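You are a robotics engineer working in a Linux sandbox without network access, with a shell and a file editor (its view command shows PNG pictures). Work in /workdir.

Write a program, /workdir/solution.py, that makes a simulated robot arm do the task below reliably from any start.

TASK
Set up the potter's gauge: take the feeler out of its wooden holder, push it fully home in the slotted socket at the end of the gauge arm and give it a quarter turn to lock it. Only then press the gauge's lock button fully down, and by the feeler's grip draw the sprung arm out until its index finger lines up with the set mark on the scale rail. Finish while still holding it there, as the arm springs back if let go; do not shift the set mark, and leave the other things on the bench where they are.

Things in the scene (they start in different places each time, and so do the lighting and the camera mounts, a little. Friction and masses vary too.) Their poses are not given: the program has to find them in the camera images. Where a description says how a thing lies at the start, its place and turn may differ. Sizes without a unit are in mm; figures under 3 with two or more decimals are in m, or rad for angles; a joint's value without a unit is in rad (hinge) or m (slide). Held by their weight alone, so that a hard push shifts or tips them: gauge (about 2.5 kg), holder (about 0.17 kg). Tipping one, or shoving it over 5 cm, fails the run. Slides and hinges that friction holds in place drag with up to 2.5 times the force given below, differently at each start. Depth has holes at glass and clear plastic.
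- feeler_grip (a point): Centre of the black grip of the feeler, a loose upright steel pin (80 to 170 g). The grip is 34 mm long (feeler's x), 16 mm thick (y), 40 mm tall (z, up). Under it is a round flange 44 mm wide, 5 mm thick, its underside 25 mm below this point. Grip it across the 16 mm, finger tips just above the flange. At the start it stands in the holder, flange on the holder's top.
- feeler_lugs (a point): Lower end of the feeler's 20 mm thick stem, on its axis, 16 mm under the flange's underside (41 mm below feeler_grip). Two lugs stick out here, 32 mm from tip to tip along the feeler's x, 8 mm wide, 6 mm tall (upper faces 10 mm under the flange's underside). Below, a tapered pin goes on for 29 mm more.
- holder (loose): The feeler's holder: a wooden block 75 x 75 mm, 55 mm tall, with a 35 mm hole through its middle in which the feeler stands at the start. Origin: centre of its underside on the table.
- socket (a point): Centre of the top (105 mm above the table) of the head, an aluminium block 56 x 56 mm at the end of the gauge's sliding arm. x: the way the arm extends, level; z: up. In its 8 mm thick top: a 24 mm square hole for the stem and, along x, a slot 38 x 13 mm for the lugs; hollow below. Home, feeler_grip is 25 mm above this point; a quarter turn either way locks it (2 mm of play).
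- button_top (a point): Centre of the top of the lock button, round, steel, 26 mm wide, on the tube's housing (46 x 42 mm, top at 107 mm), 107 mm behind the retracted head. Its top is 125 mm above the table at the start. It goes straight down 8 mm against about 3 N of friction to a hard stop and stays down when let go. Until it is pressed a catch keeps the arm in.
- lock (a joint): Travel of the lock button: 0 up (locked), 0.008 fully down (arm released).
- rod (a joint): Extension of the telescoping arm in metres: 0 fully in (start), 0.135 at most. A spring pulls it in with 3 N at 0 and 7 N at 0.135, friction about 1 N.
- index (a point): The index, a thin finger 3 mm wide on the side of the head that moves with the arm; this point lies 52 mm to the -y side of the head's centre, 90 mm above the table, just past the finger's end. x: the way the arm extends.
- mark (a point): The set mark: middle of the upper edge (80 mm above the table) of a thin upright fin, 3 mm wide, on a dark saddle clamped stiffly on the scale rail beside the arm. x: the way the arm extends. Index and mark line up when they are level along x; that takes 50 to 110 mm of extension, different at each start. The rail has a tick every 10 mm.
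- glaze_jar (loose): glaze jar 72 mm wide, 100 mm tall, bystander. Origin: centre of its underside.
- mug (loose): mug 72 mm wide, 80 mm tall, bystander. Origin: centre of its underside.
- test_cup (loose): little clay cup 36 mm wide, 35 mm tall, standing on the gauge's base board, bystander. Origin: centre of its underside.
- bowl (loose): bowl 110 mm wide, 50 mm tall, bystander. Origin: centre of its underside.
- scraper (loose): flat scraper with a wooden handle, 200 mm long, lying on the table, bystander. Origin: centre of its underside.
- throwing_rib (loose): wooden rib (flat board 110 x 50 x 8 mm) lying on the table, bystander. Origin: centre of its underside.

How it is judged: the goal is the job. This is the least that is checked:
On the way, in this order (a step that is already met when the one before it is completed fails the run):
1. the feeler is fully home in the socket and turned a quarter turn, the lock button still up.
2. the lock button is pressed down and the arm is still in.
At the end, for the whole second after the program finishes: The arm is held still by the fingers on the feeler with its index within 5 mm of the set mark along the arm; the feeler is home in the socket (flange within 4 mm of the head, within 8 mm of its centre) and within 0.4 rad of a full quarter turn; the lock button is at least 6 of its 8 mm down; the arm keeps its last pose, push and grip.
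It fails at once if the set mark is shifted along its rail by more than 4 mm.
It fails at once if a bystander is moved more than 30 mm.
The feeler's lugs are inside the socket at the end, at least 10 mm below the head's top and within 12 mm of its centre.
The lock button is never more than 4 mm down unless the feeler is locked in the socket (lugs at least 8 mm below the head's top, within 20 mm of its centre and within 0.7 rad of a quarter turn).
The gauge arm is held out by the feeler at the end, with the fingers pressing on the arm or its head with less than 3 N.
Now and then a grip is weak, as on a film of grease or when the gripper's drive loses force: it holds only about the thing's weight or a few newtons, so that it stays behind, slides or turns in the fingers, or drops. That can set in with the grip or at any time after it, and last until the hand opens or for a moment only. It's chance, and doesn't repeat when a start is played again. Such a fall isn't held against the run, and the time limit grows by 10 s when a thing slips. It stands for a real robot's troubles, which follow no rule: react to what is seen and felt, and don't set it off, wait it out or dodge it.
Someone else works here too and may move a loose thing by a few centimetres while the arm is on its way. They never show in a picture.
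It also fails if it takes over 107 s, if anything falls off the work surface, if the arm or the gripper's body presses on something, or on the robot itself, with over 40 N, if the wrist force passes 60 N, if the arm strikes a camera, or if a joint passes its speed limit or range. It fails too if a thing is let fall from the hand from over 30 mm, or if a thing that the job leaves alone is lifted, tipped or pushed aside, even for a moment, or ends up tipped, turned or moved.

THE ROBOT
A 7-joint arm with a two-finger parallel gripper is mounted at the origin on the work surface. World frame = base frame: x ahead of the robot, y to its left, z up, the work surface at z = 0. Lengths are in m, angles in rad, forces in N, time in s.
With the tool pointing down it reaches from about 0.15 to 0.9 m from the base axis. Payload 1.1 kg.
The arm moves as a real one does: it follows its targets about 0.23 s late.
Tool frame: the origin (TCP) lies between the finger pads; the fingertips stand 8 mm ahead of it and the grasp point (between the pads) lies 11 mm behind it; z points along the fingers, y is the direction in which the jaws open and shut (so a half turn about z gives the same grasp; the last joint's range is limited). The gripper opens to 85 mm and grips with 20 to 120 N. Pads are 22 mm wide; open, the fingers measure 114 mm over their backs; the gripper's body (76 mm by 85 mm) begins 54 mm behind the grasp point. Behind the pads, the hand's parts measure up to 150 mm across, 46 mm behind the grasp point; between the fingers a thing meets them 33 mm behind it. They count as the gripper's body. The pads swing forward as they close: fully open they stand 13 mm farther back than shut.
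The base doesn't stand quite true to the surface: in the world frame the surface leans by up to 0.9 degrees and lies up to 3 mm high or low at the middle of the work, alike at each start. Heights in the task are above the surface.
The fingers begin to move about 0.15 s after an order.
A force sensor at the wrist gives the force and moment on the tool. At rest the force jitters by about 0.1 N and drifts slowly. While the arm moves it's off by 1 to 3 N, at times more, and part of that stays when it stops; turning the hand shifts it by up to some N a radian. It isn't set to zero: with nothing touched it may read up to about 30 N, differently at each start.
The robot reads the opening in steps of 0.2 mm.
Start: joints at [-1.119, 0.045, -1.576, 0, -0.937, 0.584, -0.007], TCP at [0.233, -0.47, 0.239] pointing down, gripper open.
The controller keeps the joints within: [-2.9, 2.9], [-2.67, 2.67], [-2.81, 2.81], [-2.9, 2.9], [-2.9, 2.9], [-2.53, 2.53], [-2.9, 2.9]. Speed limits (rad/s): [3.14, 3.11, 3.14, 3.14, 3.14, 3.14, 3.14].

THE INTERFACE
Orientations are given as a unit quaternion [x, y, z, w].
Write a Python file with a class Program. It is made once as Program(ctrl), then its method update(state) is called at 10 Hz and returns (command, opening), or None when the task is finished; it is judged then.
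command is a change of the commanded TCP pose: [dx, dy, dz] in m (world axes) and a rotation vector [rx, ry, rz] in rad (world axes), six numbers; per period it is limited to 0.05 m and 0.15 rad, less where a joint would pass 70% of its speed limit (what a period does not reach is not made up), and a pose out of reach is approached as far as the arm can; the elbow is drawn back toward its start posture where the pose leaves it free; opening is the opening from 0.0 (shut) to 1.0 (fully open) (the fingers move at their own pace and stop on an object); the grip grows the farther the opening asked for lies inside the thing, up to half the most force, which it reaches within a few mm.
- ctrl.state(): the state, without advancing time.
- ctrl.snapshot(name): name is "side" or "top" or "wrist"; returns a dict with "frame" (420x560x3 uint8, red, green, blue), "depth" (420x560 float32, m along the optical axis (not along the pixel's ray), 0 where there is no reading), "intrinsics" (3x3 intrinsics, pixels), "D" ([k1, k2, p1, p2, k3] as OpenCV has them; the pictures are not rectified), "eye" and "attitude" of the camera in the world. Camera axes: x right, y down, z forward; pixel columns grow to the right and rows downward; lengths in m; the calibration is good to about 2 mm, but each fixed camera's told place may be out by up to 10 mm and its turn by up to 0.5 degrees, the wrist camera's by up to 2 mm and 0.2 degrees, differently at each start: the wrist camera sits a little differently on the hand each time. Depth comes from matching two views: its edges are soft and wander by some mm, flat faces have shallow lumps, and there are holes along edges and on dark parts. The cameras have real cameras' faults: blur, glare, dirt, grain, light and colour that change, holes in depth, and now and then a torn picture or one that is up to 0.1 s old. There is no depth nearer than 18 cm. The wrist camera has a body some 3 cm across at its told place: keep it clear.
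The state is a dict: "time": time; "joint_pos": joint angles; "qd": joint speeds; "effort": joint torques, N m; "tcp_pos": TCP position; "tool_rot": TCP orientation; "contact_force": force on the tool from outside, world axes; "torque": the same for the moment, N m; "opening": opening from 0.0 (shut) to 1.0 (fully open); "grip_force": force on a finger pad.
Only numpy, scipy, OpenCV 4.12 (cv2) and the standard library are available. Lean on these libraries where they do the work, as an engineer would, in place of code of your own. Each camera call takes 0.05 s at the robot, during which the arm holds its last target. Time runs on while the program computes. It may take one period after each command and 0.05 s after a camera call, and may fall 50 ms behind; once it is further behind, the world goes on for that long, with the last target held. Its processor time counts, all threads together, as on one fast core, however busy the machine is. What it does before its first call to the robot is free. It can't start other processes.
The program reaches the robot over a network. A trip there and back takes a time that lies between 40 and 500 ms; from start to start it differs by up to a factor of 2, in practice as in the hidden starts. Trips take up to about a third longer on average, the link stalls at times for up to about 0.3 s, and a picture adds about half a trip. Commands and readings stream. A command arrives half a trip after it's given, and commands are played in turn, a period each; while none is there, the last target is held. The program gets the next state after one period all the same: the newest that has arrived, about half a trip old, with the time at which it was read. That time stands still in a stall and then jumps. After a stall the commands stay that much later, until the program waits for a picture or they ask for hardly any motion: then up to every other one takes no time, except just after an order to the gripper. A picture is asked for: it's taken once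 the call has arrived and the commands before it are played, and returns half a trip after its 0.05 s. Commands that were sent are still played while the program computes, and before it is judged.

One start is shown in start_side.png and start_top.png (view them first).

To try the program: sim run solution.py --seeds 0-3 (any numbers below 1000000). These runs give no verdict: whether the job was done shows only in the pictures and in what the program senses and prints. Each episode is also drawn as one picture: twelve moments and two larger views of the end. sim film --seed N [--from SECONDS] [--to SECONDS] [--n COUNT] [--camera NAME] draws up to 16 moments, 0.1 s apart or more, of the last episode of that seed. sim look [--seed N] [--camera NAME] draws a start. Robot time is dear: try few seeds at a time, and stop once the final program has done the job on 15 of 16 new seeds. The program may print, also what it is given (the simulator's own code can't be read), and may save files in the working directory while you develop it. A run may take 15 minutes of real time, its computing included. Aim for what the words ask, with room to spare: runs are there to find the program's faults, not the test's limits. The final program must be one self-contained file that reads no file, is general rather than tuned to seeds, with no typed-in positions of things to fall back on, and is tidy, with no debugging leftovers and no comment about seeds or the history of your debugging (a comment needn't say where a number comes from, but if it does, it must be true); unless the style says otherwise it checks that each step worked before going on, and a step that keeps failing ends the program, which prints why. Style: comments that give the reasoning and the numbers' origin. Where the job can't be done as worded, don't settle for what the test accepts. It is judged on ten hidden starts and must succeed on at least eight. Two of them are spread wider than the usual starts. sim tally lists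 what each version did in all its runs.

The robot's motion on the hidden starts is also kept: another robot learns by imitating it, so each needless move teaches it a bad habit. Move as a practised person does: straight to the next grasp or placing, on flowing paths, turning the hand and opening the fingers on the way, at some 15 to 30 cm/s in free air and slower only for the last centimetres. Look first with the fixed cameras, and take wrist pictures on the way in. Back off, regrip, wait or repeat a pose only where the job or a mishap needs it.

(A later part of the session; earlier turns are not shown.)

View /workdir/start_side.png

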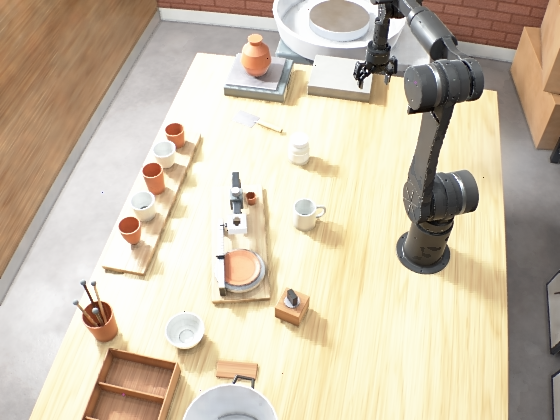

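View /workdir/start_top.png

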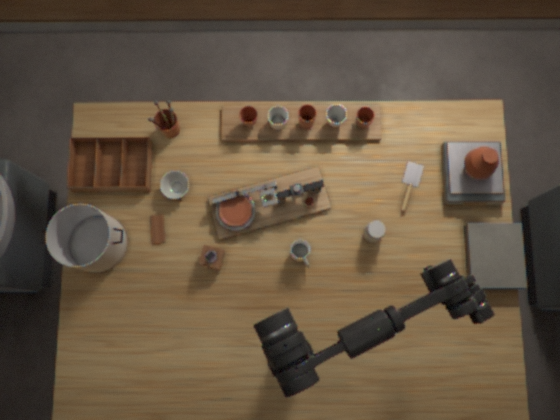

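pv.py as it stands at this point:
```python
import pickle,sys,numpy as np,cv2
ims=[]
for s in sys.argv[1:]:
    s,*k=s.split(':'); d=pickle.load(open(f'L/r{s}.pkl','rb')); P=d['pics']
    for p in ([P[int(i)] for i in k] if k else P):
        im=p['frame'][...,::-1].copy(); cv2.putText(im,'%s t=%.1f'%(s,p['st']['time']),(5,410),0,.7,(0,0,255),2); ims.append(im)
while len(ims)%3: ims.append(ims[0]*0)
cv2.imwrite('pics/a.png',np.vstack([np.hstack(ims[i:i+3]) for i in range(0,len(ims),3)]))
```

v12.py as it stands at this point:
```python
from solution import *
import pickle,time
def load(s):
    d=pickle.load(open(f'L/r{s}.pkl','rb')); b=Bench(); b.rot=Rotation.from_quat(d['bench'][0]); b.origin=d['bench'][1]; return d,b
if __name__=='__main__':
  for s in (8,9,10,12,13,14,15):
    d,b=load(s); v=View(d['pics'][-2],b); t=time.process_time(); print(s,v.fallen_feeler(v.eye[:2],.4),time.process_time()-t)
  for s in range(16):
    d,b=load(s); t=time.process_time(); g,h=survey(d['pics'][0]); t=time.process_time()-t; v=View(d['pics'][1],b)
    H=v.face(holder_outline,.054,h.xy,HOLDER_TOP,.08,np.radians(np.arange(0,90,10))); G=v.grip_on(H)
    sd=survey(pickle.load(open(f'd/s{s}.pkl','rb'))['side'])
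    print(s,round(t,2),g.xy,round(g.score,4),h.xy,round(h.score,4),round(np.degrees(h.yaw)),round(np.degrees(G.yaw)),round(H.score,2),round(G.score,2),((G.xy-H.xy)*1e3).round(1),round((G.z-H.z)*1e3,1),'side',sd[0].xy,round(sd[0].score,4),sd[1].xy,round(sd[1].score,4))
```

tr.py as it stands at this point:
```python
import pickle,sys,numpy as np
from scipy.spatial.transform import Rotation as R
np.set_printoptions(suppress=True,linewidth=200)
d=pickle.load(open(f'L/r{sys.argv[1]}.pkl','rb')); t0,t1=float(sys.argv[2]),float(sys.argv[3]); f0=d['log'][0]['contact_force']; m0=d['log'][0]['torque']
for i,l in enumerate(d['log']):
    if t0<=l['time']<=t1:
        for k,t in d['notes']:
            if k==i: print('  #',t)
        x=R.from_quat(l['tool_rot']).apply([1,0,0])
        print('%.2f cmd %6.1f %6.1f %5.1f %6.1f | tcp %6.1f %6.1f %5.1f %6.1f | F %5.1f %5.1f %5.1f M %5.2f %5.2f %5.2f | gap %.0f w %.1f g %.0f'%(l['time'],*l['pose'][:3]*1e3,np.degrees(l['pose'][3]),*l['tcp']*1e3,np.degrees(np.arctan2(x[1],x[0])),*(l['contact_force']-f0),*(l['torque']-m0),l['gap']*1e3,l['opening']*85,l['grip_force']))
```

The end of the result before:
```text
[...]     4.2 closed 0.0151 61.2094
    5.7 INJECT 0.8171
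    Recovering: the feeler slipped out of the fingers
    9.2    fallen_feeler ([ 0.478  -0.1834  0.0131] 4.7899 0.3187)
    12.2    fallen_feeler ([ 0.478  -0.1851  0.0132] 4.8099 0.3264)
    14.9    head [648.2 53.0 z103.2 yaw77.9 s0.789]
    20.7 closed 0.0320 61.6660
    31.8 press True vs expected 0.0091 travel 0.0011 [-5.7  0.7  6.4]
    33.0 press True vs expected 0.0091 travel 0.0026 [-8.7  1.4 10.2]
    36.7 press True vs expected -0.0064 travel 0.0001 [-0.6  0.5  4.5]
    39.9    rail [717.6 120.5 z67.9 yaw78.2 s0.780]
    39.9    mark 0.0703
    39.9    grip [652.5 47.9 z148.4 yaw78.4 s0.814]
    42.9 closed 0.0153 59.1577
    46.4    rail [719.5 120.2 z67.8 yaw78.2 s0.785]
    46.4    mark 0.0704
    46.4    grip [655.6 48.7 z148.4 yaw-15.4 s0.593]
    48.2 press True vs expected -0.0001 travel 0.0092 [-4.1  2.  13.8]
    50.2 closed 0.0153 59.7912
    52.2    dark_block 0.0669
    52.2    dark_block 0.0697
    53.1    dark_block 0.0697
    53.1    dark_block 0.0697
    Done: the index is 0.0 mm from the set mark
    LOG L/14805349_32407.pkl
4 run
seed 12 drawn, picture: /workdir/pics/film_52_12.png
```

```bash
cd /workdir; sim film --seed 12 --from 15 --to 39 --n 12; python3 pv.py 9:-2 10:-2 12:3; cat > v14.py <<'E'
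from v12 import *
import sys
for s in sys.argv[1:]:
    d,b=load(s); V=[View(p,b) for p in d['pics'][-3:]]
    c,t,e=V[0].fallen_feeler(V[0].eye[:2],.4); c,t,e=V[1].fallen_feeler(c[:2],.11)
    cloud=np.vstack([v.cloud[::2] for v in V]); cloud=cloud[(cloud[:,2]>.004)&(cloud[:,2]<.3)]; cloud=cloud[feeler_solid((cloud-c)@lying(t,e).as_matrix())>.005]
    for lean in np.radians([55,45,32,20,10]):
      for sense in (1,-1):
        yaw=nearest(t+(np.pi if sense>0 else 0),bearing(c),2*np.pi); pick=np.r_[c+[0,0,.005],yaw,sense*lean]; back=pick-np.r_[.04*attitude(*pick[3:]).apply([0,0,1]),0,0]
        o=[]
        for P in (pick,back,back+.04*UP,back+.08*UP):
            q=(cloud-P[:3])@attitude(*P[3:]).as_matrix(); m=hand_solid(q)<0; o.append((int(m.sum()),(np.median(q[m],0)*1e3).round().tolist() if m.any() else ''))
        print(s,round(np.degrees(lean)),sense,'dyaw',round(yaw-bearing(c),2),o)
E
python3 v14.py 9 10; python3 tr.py 12 25 38 | cut -c1-150 | awk 'NR%2'
```

View /workdir/pics/a.png

```text
picture: /workdir/pics/part_1_12.png
9 55 1 dyaw -1.64 [(191, [5.0, -42.0, -3.0]), (0, ''), (0, ''), (0, '')]
9 55 -1 dyaw 1.51 [(191, [-5.0, 42.0, -3.0]), (0, ''), (0, ''), (0, '')]
9 45 1 dyaw -1.64 [(173, [4.0, -41.0, -1.0]), (0, ''), (0, ''), (0, '')]
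9 45 -1 dyaw 1.51 [(173, [-4.0, 41.0, -1.0]), (0, ''), (0, ''), (0, '')]
9 32 1 dyaw -1.64 [(181, [3.0, -41.0, 0.0]), (0, ''), (0, ''), (0, '')]
9 32 -1 dyaw 1.51 [(181, [-3.0, 41.0, 0.0]), (0, ''), (0, ''), (0, '')]
9 20 1 dyaw -1.64 [(198, [1.0, -41.0, 1.0]), (0, ''), (0, ''), (0, '')]
9 20 -1 dyaw 1.51 [(198, [-1.0, 41.0, 1.0]), (0, ''), (0, ''), (0, '')]
9 10 1 dyaw -1.64 [(227, [-1.0, -41.0, 2.0]), (0, ''), (0, ''), (0, '')]
9 10 -1 dyaw 1.51 [(227, [1.0, 41.0, 2.0]), (0, ''), (0, ''), (0, '')]
10 55 1 dyaw 0.68 [(285, [7.0, -38.0, -7.0]), (0, ''), (0, ''), (0, '')]
10 55 -1 dyaw -2.47 [(285, [-7.0, 38.0, -7.0]), (0, ''), (0, ''), (0, '')]
10 45 1 dyaw 0.68 [(236, [6.0, -39.0, -4.0]), (0, ''), (0, ''), (0, '')]
10 45 -1 dyaw -2.47 [(236, [-6.0, 39.0, -4.0]), (0, ''), (0, ''), (0, '')]
10 32 1 dyaw 0.68 [(258, [4.0, -41.0, -3.0]), (0, ''), (0, ''), (0, '')]
10 32 -1 dyaw -2.47 [(258, [-4.0, 41.0, -3.0]), (0, ''), (0, ''), (0, '')]
10 20 1 dyaw 0.68 [(411, [-6.0, -47.0, -42.0]), (0, ''), (0, ''), (0, '')]
10 20 -1 dyaw -2.47 [(411, [6.0, 47.0, -42.0]), (0, ''), (0, ''), (0, '')]
10 10 1 dyaw 0.68 [(859, [-9.0, -60.0, -75.0]), (0, ''), (2, [-9.0, -46.0, 4.0]), (0, '')]
10 10 -1 dyaw -2.47 [(859, [9.0, 60.0, -75.0]), (0, ''), (2, [9.0, 46.0, 4.0]), (0, '')]
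25.02 cmd  630.6   36.3 236.7   -4.0 | tcp  604.0   -3.8 241.5   14.2 | F  -0.0   0.3  -1.8 M -0.24  0.13 -1.57 | gap 0 w 32.0 g 61
25.22 cmd  638.4   47.7 236.3   -9.2 | tcp  613.1    8.2 237.7    6.4 | F  -0.3   0.7  -2.0 M -0.14  0.23 -1.60 | gap 0 w 32.0 g 61
25.42 cmd  642.2   53.1 236.1  -11.6 | tcp  616.6   12.2 231.3    1.2 | F  -0.0  -0.2  -1.7 M -0.05  0.29 -1.62 | gap 0 w 32.0 g 61
25.62 cmd  642.9   54.2 236.0  -12.1 | tcp  620.7   11.6 228.7   -2.1 | F   0.4   0.1  -0.7 M  0.03  0.28 -1.63 | gap 0 w 32.0 g 61
25.82 cmd  642.9   54.2 236.0  -12.1 | tcp  625.1   14.5 229.0   -4.0 | F  -0.6  -0.0  -1.4 M  0.10  0.33 -1.64 | gap 0 w 32.0 g 61
26.02 cmd  642.9   54.2 236.0  -12.1 | tcp  627.9   20.0 230.5   -5.0 | F  -0.2   0.1  -1.4 M  0.15  0.32 -1.63 | gap 0 w 32.0 g 61
26.22 cmd  642.9   54.2 236.0  -12.1 | tcp  628.5   22.2 230.8   -5.5 | F   0.1  -0.1  -1.1 M  0.14  0.33 -1.63 | gap 0 w 32.0 g 61
26.42 cmd  642.9   54.2 236.0  -12.1 | tcp  627.6   22.9 228.9   -5.4 | F  -0.3  -0.1  -1.4 M  0.13  0.34 -1.65 | gap 0 w 32.0 g 61
26.62 cmd  642.9   54.2 236.0  -12.1 | tcp  627.4   23.3 228.4   -5.3 | F  -0.1  -0.1  -1.1 M  0.14  0.35 -1.64 | gap 0 w 32.0 g 61
26.82 cmd  642.9   54.2 236.0  -12.1 | tcp  627.4   23.6 228.4   -5.2 | F  -0.1  -0.4  -1.2 M  0.13  0.34 -1.67 | gap 0 w 32.0 g 61
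27.02 cmd  642.9   54.2 236.0  -12.1 | tcp  627.4   24.0 227.6   -5.2 | F   0.1  -0.1  -1.1 M  0.12  0.31 -1.66 | gap 0 w 32.0 g 61
27.22 cmd  629.8   28.9 228.6   -6.1 | tcp  627.2   23.8 226.9   -5.2 | F  -0.2   0.0  -1.2 M  0.12  0.33 -1.64 | gap 0 w 32.0 g 61
27.42 cmd  634.0   37.0 231.0   -8.0 | tcp  627.3   24.4 226.8   -4.6 | F  -0.1   0.1  -0.6 M  0.12  0.31 -1.68 | gap 0 w 32.0 g 61
27.62 cmd  638.2   45.1 233.4   -9.9 | tcp  628.3   26.7 224.8   -6.4 | F  -0.6   0.3  -2.0 M  0.12  0.35 -1.66 | gap 0 w 32.0 g 61
27.82 cmd  642.2   52.9 235.7  -11.8 | tcp  632.0   29.6 228.4   -7.7 | F  -0.8  -0.1  -1.5 M  0.11  0.36 -1.69 | gap 0 w 32.0 g 61
28.02 cmd  642.9   54.2 236.0  -12.1 | tcp  635.8   37.7 232.0   -9.4 | F  -0.2  -0.2  -1.3 M  0.20  0.35 -1.68 | gap 0 w 32.0 g 61
28.22 cmd  642.9   54.2 236.0  -12.1 | tcp  639.8   48.4 233.3  -11.0 | F   0.2   0.2  -1.7 M  0.24  0.36 -1.67 | gap 0 w 32.0 g 61
28.42 cmd  642.9   54.2 236.0  -12.1 | tcp  642.2   53.9 234.6  -12.0 | F   0.2   0.4  -1.0 M  0.28  0.36 -1.66 | gap 0 w 32.0 g 61
28.62 cmd  642.9   54.2 224.7  -12.1 | tcp  642.5   53.1 235.6  -12.4 | F   0.0  -0.1  -1.4 M  0.27  0.35 -1.71 | gap 0 w 32.0 g 61
28.82 cmd  642.9   54.2 198.2  -12.1 | tcp  642.4   53.2 235.2  -12.4 | F  -0.2  -0.0  -1.3 M  0.27  0.35 -1.70 | gap 0 w 32.0 g 61
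29.02 cmd  642.9   54.2 182.6  -12.1 | tcp  643.6   54.0 231.6  -12.7 | F   0.0  -0.2  -0.2 M  0.26  0.32 -1.69 | gap 0 w 32.0 g 61
29.22 cmd  642.9   54.2 176.2  -12.1 | tcp  643.6   54.5 212.5  -12.5 | F  -0.6  -0.7  -0.7 M  0.26  0.35 -1.71 | gap 0 w 32.0 g 61
29.42 cmd  642.9   54.2 172.6  -12.1 | tcp  643.2   55.7 191.9  -12.1 | F  -0.0   0.2  -1.3 M  0.26  0.39 -1.68 | gap 0 w 32.0 g 61
29.62 cmd  642.9   54.2 169.0  -12.1 | tcp  643.1   55.3 180.4  -12.1 | F   0.1  -0.2  -1.4 M  0.27  0.39 -1.70 | gap 0 w 32.0 g 61
29.82 cmd  642.9   54.2 165.4  -12.1 | tcp  643.1   53.9 175.3  -12.4 | F  -0.1  -0.2  -1.0 M  0.27  0.36 -1.69 | gap 0 w 32.0 g 61
30.02 cmd  642.9   54.2 161.8  -12.1 | tcp  643.0   53.4 171.2  -12.4 | F   0.3   0.1  -1.6 M  0.29  0.36 -1.69 | gap 0 w 32.0 g 61
30.22 cmd  642.9   54.2 158.2  -12.1 | tcp  642.9   53.8 167.4  -12.4 | F  -0.1   0.0  -1.3 M  0.25  0.35 -1.70 | gap 0 w 32.0 g 61
30.42 cmd  642.9   54.2 154.6  -12.1 | tcp  642.9   54.0 163.7  -12.3 | F  -0.3  -0.5  -0.9 M  0.27  0.36 -1.70 | gap 0 w 32.0 g 61
30.62 cmd  642.9   54.2 151.0  -12.1 | tcp  642.9   54.0 160.0  -12.3 | F  -0.4  -0.4  -1.4 M  0.27  0.36 -1.69 | gap 0 w 32.0 g 61
30.82 cmd  642.9   54.2 147.4  -12.1 | tcp  642.9   54.0 156.4  -12.3 | F  -0.1   0.5  -1.5 M  0.26  0.35 -1.72 | gap 0 w 32.0 g 61
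31.02 cmd  642.9   54.2 143.8  -12.1 | tcp  642.9   54.0 152.8  -12.3 | F  -0.0   0.1  -1.6 M  0.28  0.36 -1.71 | gap 0 w 32.0 g 61
31.22 cmd  642.9   54.2 140.2  -12.1 | tcp  642.9   54.0 149.2  -12.3 | F   0.1   0.2  -1.1 M  0.27  0.35 -1.70 | gap 0 w 32.0 g 61
31.42 cmd  642.9   54.2 136.6  -12.1 | tcp  642.9   54.0 145.6  -12.3 | F  -0.1  -0.2  -0.8 M  0.27  0.38 -1.70 | gap 0 w 32.0 g 61
31.62 cmd  642.9   54.2 133.0  -12.1 | tcp  642.9   54.0 142.0  -12.3 | F  -0.1  -0.2  -1.0 M  0.27  0.35 -1.69 | gap 0 w 32.0 g 61
  # 31.8 press True vs expected 0.0091 travel 0.0011 [-5.7  0.7  6.4]
31.92 cmd  642.9   54.2 138.9  -12.1 | tcp  642.5   54.5 136.0  -12.3 | F  -2.4  -0.3  -0.8 M  0.32  0.60 -1.68 | gap 0 w 32.0 g 62
32.12 cmd  643.5   57.1 144.1  -12.1 | tcp  642.5   54.6 132.3  -12.2 | F  -2.9   0.9  -0.6 M  0.33  0.64 -1.67 | gap 0 w 32.0 g 62
32.32 cmd  643.5   57.1 140.5  -12.1 | tcp  642.1   54.1 132.4  -11.5 | F  -0.9   0.1  -1.6 M  0.30  0.47 -1.69 | gap 0 w 32.0 g 62
32.52 cmd  643.5   57.1 136.9  -12.1 | tcp  641.2   53.9 138.0  -12.0 | F   0.0  -0.3  -1.8 M  0.25  0.36 -1.70 | gap 0 w 32.0 g 62
32.72 cmd  643.5   57.1 133.3  -12.1 | tcp  643.0   56.3 141.6  -12.2 | F  -0.1   0.1  -1.4 M  0.28  0.36 -1.69 | gap 0 w 32.0 g 61
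32.92 cmd  643.5   57.1 130.2  -12.1 | tcp  643.5   56.8 140.2  -12.8 | F  -2.5   0.3   0.3 M  0.23  0.37 -1.73 | gap 0 w 32.0 g 62
33.02 cmd  643.5   57.1 133.0  -12.1 | tcp  644.1   56.9 139.2  -12.6 | F  -9.1   1.3   9.0 M  0.10 -0.38 -1.77 | gap 0 w 32.0 g 63
33.22 cmd  643.5   57.1 142.1  -12.1 | tcp  645.2   56.8 138.1  -12.5 | F  -3.7  -0.0   0.6 M  0.22  0.72 -1.85 | gap 0 w 32.0 g 62
33.42 cmd  642.2   51.2 144.2  -12.1 | tcp  644.6   56.9 134.2  -12.6 | F  -4.6  -2.7  -0.7 M -0.06  0.79 -2.32 | gap 0 w 32.0 g 62
33.62 cmd  642.2   51.2 140.6  -12.1 | tcp  643.3   57.0 135.4  -11.9 | F  -0.3   0.1  -2.1 M  0.28  0.39 -1.68 | gap 0 w 32.0 g 61
33.82 cmd  642.2   51.2 137.0  -12.1 | tcp  644.1   56.4 143.9  -12.4 | F   0.3  -0.3  -0.9 M  0.27  0.35 -1.69 | gap 0 w 32.0 g 61
34.02 cmd  642.2   51.2 133.4  -12.1 | tcp  643.2   52.5 143.4  -12.7 | F  -0.1  -0.4  -1.4 M  0.25  0.38 -1.72 | gap 0 w 32.0 g 61
34.22 cmd  642.2   51.2 131.2  -12.1 | tcp  642.8   52.2 141.0  -12.7 | F   0.2  -0.1  -0.8 M  0.26  0.36 -1.70 | gap 0 w 32.0 g 61
34.42 cmd  642.2   51.2 129.6  -12.1 | tcp  642.3   51.6 135.5  -12.4 | F  -0.5  -0.1  -1.3 M  0.28  0.39 -1.71 | gap 0 w 32.0 g 61
34.62 cmd  642.2   51.2 128.8  -12.1 | tcp  642.2   51.2 132.6  -12.4 | F   0.1  -0.2  -1.1 M  0.27  0.36 -1.71 | gap 0 w 32.0 g 61
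34.82 cmd  642.2   51.2 128.0  -12.1 | tcp  642.2   51.1 130.3  -12.3 | F   0.2  -0.2  -1.1 M  0.29  0.38 -1.71 | gap 0 w 32.0 g 61
35.02 cmd  642.2   51.2 127.2  -12.1 | tcp  642.2   51.1 129.2  -12.3 | F  -0.3   0.1  -1.1 M  0.26  0.37 -1.69 | gap 0 w 32.0 g 61
35.22 cmd  642.2   51.2 126.4  -12.1 | tcp  642.3   51.1 128.4  -12.3 | F  -0.1  -0.1  -1.4 M  0.28  0.38 -1.69 | gap 0 w 32.0 g 61
35.42 cmd  642.2   51.2 125.6  -12.1 | tcp  642.2   51.1 127.5  -12.3 | F   0.1  -0.0  -1.2 M  0.30  0.36 -1.70 | gap 0 w 32.0 g 61
35.62 cmd  642.2   51.2 124.8  -12.1 | tcp  642.2   51.1 126.7  -12.3 | F  -0.1   0.1  -1.2 M  0.28  0.35 -1.70 | gap 0 w 32.0 g 61
35.82 cmd  642.2   51.2 124.0  -12.1 | tcp  642.2   51.1 125.9  -12.3 | F   0.0  -0.1  -1.2 M  0.26  0.33 -1.71 | gap 0 w 32.0 g 61
36.02 cmd  642.2   51.2 123.2  -12.1 | tcp  642.2   51.1 125.1  -12.3 | F  -0.0  -0.1  -1.2 M  0.26  0.37 -1.71 | gap 0 w 32.0 g 61
36.21 cmd  642.2   51.2 122.4  -12.1 | tcp  642.2   51.1 124.3  -12.3 | F   0.2   0.1  -1.0 M  0.28  0.38 -1.70 | gap 0 w 32.0 g 61
36.42 cmd  642.2   51.2 121.6  -12.1 | tcp  642.3   51.0 123.7  -12.3 | F  -0.1   0.2  -0.6 M  0.26  0.27 -1.70 | gap 0 w 32.0 g 61
36.62 cmd  642.2   51.2 120.8  -12.1 | tcp  642.7   50.8 123.6  -12.4 | F  -0.4   0.1   1.5 M  0.22 -0.08 -1.69 | gap 0 w 32.0 g 62
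36.72 cmd  642.2   51.2 120.8  -12.1 | tcp  642.8   50.8 123.6  -12.4 | F  -1.0   0.4   3.3 M  0.19 -0.30 -1.69 | gap 60 w 32.0 g 62
36.92 cmd  642.2   51.2 120.8  -12.1 | tcp  643.1   50.7 123.6  -12.4 | F  -8.2   1.5   8.9 M  0.08 -0.57 -1.76 | gap 60 w 32.0 g 63
37.12 cmd  642.2   51.2 120.8  -12.1 | tcp  643.0   50.6 122.9  -12.3 | F   0.1   0.4   0.5 M  0.22  0.10 -1.71 | gap 60 w 39.1 g 0
37.32 cmd  642.2   51.2 134.5  -12.1 | tcp  642.4   50.1 121.2  -12.3 | F   0.1  -0.1   0.3 M  0.22  0.10 -1.71 | gap 60 w 60.0 g 0
37.52 cmd  642.2   51.0 171.0  -12.1 | tcp  642.2   50.5 120.8  -12.3 | F   0.2  -0.0   0.2 M  0.22  0.10 -1.69 | gap 60 w 60.0 g 0
37.72 cmd  641.7   46.2 195.1  -12.1 | tcp  640.5   49.0 122.7  -11.5 | F  -0.6  -0.3   0.1 M  0.22  0.13 -1.69 | gap 60 w 60.0 g 0
37.92 cmd  640.7   38.2 196.1  -12.1 | tcp  639.2   47.5 145.3  -11.0 | F  -0.3  -0.6  -1.5 M  0.22  0.13 -1.69 | gap 60 w 60.0 g 0
```

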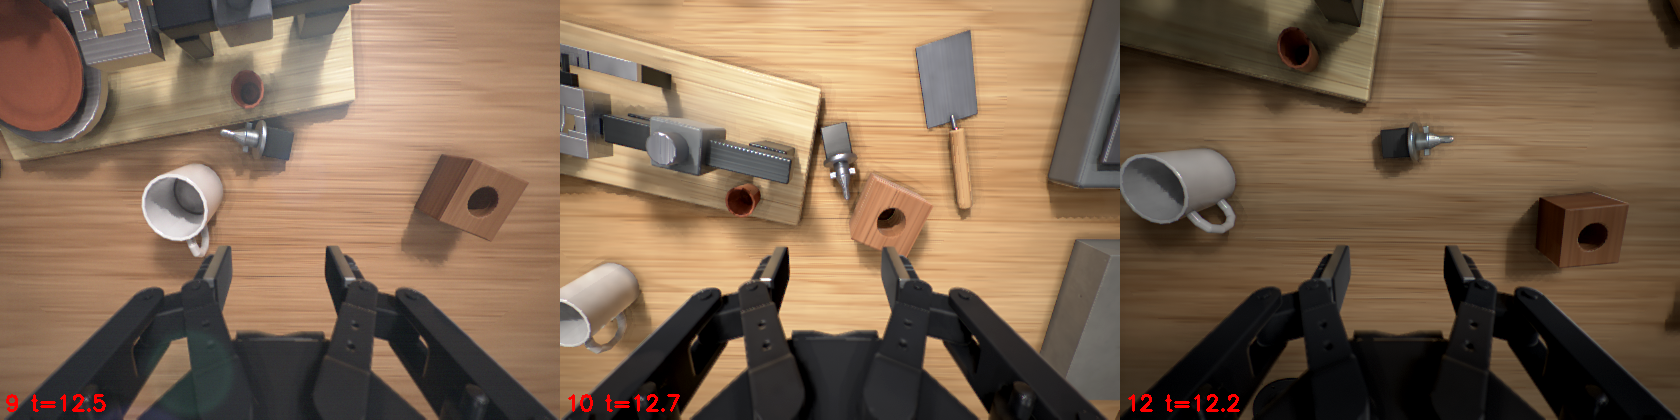

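View /workdir/pics/part_1_12.png

```bash
cd /workdir; python3 - <<'E'
import pickle,numpy as np
np.set_printoptions(suppress=True,precision=2,linewidth=200)
for s in (12,11):
  d=pickle.load(open(f'L/r{s}.pkl','rb'))
  for l in d['log'][::5]:
    if 15<l['time']<30: print(s,'%.1f'%l['time'],l['joint_pos'],np.degrees(l['pose'][3:]),(l['tcp']-l['pose'][:3])*1e3)
E
```

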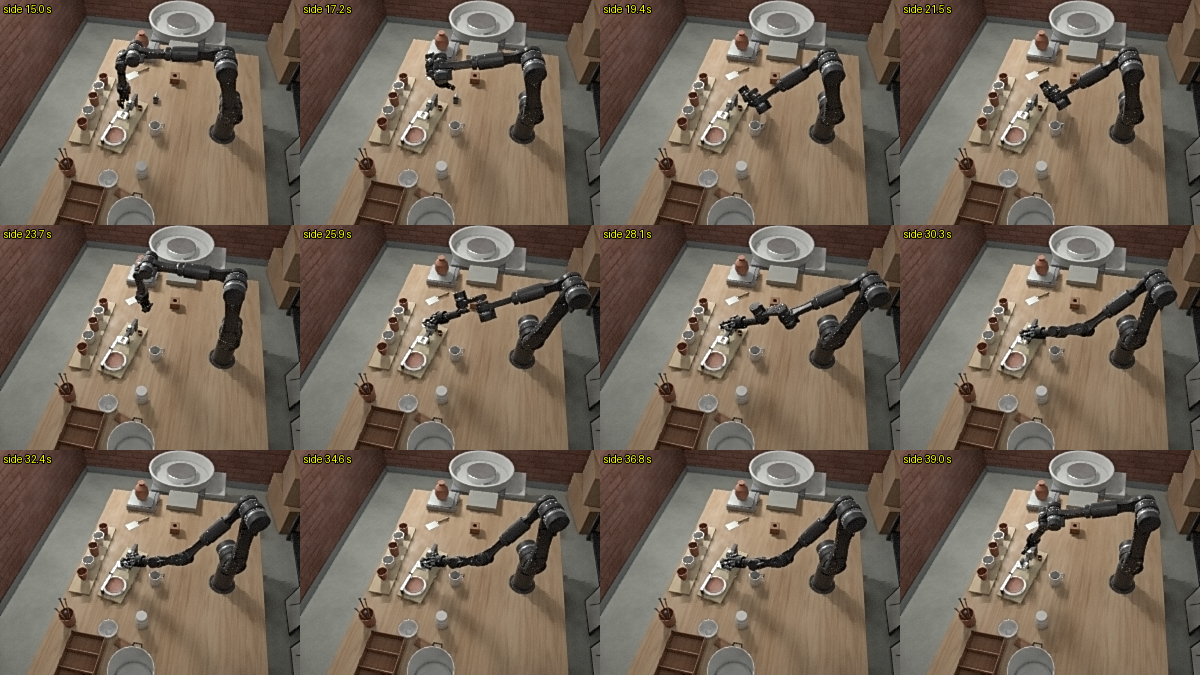

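```text
12 15.5 [ 0.1   0.28 -1.34  0.01 -0.86  0.67  0.28] [9.09 8.82] [27.32 43.34  1.01]
12 16.0 [ 0.05  0.33 -1.28 -0.01 -0.91  0.77 -0.1 ] [35.56 19.89] [37.43 60.08  0.35]
12 16.5 [ 0.06  0.36 -1.27 -0.17 -0.95  0.84 -0.56] [62.04 30.97] [40.43 58.39  1.01]
12 17.0 [ 0.14  0.28 -1.44 -0.42 -0.97  0.78 -0.93] [88.46 42.02] [37.99 58.62 -1.45]
12 17.5 [ 0.23  0.08 -1.77 -0.68 -0.97  0.58 -1.17] [95.59 45.  ] [10.9  17.89 58.21]
12 18.0 [ 0.26  0.06 -1.96 -0.78 -0.92  0.45 -1.14] [95.59 45.  ] [ 1.51  0.46 77.81]
12 18.5 [ 0.26  0.17 -2.02 -0.82 -0.85  0.39 -1.02] [95.59 45.  ] [ 0.9   0.16 45.67]
12 19.0 [ 0.26  0.25 -2.04 -0.85 -0.82  0.36 -0.94] [95.59 45.  ] [0.16 2.1  4.86]
12 19.5 [ 0.25  0.26 -2.04 -0.86 -0.82  0.35 -0.93] [95.59 45.  ] [-1.57 18.37 19.91]
12 20.0 [ 0.21  0.3  -2.05 -0.89 -0.8   0.32 -0.91] [95.59 45.  ] [-0.55  6.08  7.3 ]
12 20.5 [ 0.2   0.32 -2.05 -0.91 -0.79  0.3  -0.9 ] [95.59 45.  ] [ 0.26 -0.04  0.87]
12 21.0 [ 0.2   0.32 -2.05 -0.91 -0.79  0.3  -0.9 ] [95.59 45.  ] [  0.53  -0.25 -36.63]
12 21.5 [ 0.2   0.25 -2.04 -0.87 -0.83  0.32 -0.98] [95.59 45.  ] [ -0.51  -1.12 -76.46]
12 22.0 [ 0.2   0.11 -2.   -0.82 -0.9   0.37 -1.11] [95.58 45.  ] [  0.56  -0.71 -75.52]
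12 22.5 [ 0.2   0.01 -1.93 -0.79 -0.96  0.43 -1.24] [86.04 35.36] [-13.85 -21.11 -39.81]
12 23.0 [ 0.13  0.04 -1.71 -0.6  -0.99  0.55 -1.31] [68.01 17.15] [-27.83 -39.35   3.61]
12 23.5 [-0.03  0.13 -1.5  -0.29 -0.98  0.64 -1.22] [49.97 -1.06] [-30.44 -39.96   4.23]
12 24.0 [-0.17  0.11 -1.48  0.01 -0.94  0.6  -1.05] [ 31.93 -19.28] [-28.86 -39.68   4.24]
12 24.5 [-0.25 -0.01 -1.66  0.25 -0.87  0.41 -0.87] [ 13.9  -37.49] [-28.19 -38.81   4.68]
12 25.0 [-0.19 -0.19 -1.94  0.35 -0.73  0.1  -0.6 ] [ -4.02 -55.58] [-26.57 -40.15   4.75]
12 25.5 [ 0.08 -0.27 -2.14 -0.21 -0.59 -0.15  0.25] [-12.06 -63.7 ] [-24.92 -42.56  -7.14]
12 26.0 [ 0.23 -0.27 -2.26 -0.9  -0.43 -0.05  1.06] [-12.06 -63.7 ] [-15.01 -34.22  -5.54]
12 26.5 [ 0.24 -0.27 -2.27 -0.97 -0.42 -0.04  1.13] [-12.06 -63.7 ] [-15.44 -31.1   -7.53]
12 27.0 [ 0.24 -0.27 -2.27 -0.97 -0.42 -0.04  1.13] [-12.06 -63.7 ] [-15.49 -30.14  -8.45]
12 27.5 [ 0.23 -0.27 -2.27 -0.94 -0.42 -0.07  1.1 ] [ -8.96 -60.03] [ -8.61 -14.82  -6.69]
12 28.0 [ 0.27 -0.26 -2.33 -1.36 -0.32  0.06  1.58] [-12.06 -63.7 ] [ -7.03 -16.5   -4.03]
12 28.5 [ 0.35 -0.21 -2.34 -1.59 -0.35  0.14  1.87] [-12.06 -63.7 ] [-0.35 -0.29  2.02]
12 29.0 [ 0.37 -0.19 -2.34 -1.63 -0.39  0.12  1.93] [-12.06 -63.7 ] [ 0.72 -0.23 49.02]
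12 29.5 [ 0.37 -0.1  -2.38 -1.86 -0.41  0.12  2.19] [-12.06 -63.7 ] [ 0.22  1.5  14.19]
11 15.5 [ 0.16  0.07 -1.58 -0.02 -0.91  0.55  0.58] [-46.74 -10.24] [21.41 70.99  0.31]
11 16.0 [ 0.13 -0.06 -1.72 -0.15 -0.91  0.47  0.98] [-72.51 -18.82] [24.56 75.66  0.98]
11 16.5 [ 0.12 -0.09 -1.77 -0.33 -0.93  0.47  1.45] [-98.28 -27.41] [26.21 76.14  2.44]
11 17.0 [ 0.07  0.01 -1.74 -0.46 -0.97  0.56  1.85] [-112.07  -32.  ] [13.24 40.25 39.86]
11 17.5 [ 0.02  0.12 -1.73 -0.51 -0.96  0.57  2.05] [-112.07  -32.  ] [ 2.22  2.47 72.09]
11 18.0 [ 0.02  0.21 -1.8  -0.52 -0.9   0.5   2.13] [-112.07  -32.  ] [ 0.61 -0.34 54.95]
11 18.5 [ 0.02  0.29 -1.84 -0.53 -0.85  0.45  2.19] [-112.07  -32.  ] [0.64 1.1  6.25]
11 19.0 [ 0.01  0.3  -1.84 -0.54 -0.85  0.44  2.19] [-112.07  -32.  ] [ 5.52 12.05 22.42]
11 19.5 [-0.01  0.33 -1.87 -0.55 -0.83  0.41  2.2 ] [-112.07  -32.  ] [1.56 3.32 7.14]
11 20.0 [-0.02  0.33 -1.87 -0.56 -0.82  0.4   2.2 ] [-112.07  -32.  ] [ 0.35 -0.23  0.96]
11 20.5 [-0.02  0.33 -1.87 -0.56 -0.82  0.4   2.2 ] [-112.07  -32.  ] [  0.45  -0.58 -35.87]
11 21.0 [-0.02  0.27 -1.85 -0.54 -0.86  0.43  2.16] [-112.07  -32.  ] [ -0.15  -1.14 -69.78]
11 21.5 [-0.02  0.17 -1.8  -0.52 -0.93  0.5   2.08] [-112.07  -32.  ] [  0.47  -0.85 -70.13]
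11 22.0 [-0.02  0.09 -1.71 -0.52 -0.99  0.58  2.  ] [-104.02  -22.81] [-11.   -24.55 -35.85]
11 22.5 [-0.06 -0.01 -1.68 -0.37 -0.99  0.57  1.75] [-87.99  -4.53] [-25.7  -44.8    0.03]
11 23.0 [-0.21 -0.02 -1.63 -0.07 -0.98  0.56  1.32] [-71.97  13.75] [-25.44 -45.39   4.03]
11 23.5 [-0.31  0.13 -1.49  0.19 -0.99  0.69  0.94] [-55.94  32.03] [-23.2  -45.71   5.05]
11 24.0 [-0.32  0.39 -1.25  0.35 -1.03  0.92  0.71] [-39.92  50.31] [-22.65 -47.73   5.71]
11 24.5 [-0.24  0.7  -0.95  0.45 -1.05  1.23  0.6 ] [-24.01  68.45] [-21.95 -47.34   6.18]
11 25.0 [-0.13  1.01 -0.63  0.56 -1.02  1.6   0.61] [-16.92  76.54] [-10.45 -21.3    5.84]
11 25.5 [-0.07  1.13 -0.51  0.62 -0.94  1.81  0.64] [-16.92  76.54] [-0.62 -1.56  6.35]
11 26.0 [-0.07  1.14 -0.53  0.6  -0.9   1.84  0.62] [-16.92  76.54] [ 0.47 -0.34 47.54]
11 26.5 [-0.06  1.18 -0.55  0.54 -0.87  1.82  0.56] [-16.92  76.54] [ 0.05 -0.37 13.15]
11 27.0 [-0.06  1.19 -0.56  0.53 -0.85  1.82  0.54] [-16.92  76.54] [ 0.41 -0.08  8.94]
11 27.5 [-0.06  1.19 -0.57  0.52 -0.83  1.82  0.52] [-16.92  76.54] [ 0.2  -0.3   9.16]
11 28.0 [-0.05  1.2  -0.58  0.51 -0.82  1.82  0.51] [-16.92  76.54] [ 0.14 -0.36  9.28]
11 28.5 [-0.05  1.21 -0.58  0.5  -0.81  1.82  0.5 ] [-16.92  76.54] [ 0.02 -0.52  9.6 ]
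11 29.0 [-0.05  1.22 -0.58  0.49 -0.8   1.82  0.5 ] [-16.92  76.54] [ 0.06 -0.46  6.1 ]
11 29.5 [-0.05  1.23 -0.58  0.49 -0.8   1.82  0.49] [-16.92  76.54] [ 0.15 -0.38  2.76]
11 30.0 [-0.05  1.23 -0.58  0.49 -0.79  1.82  0.49] [-16.92  76.54] [ 0.15 -0.35  2.58]
```

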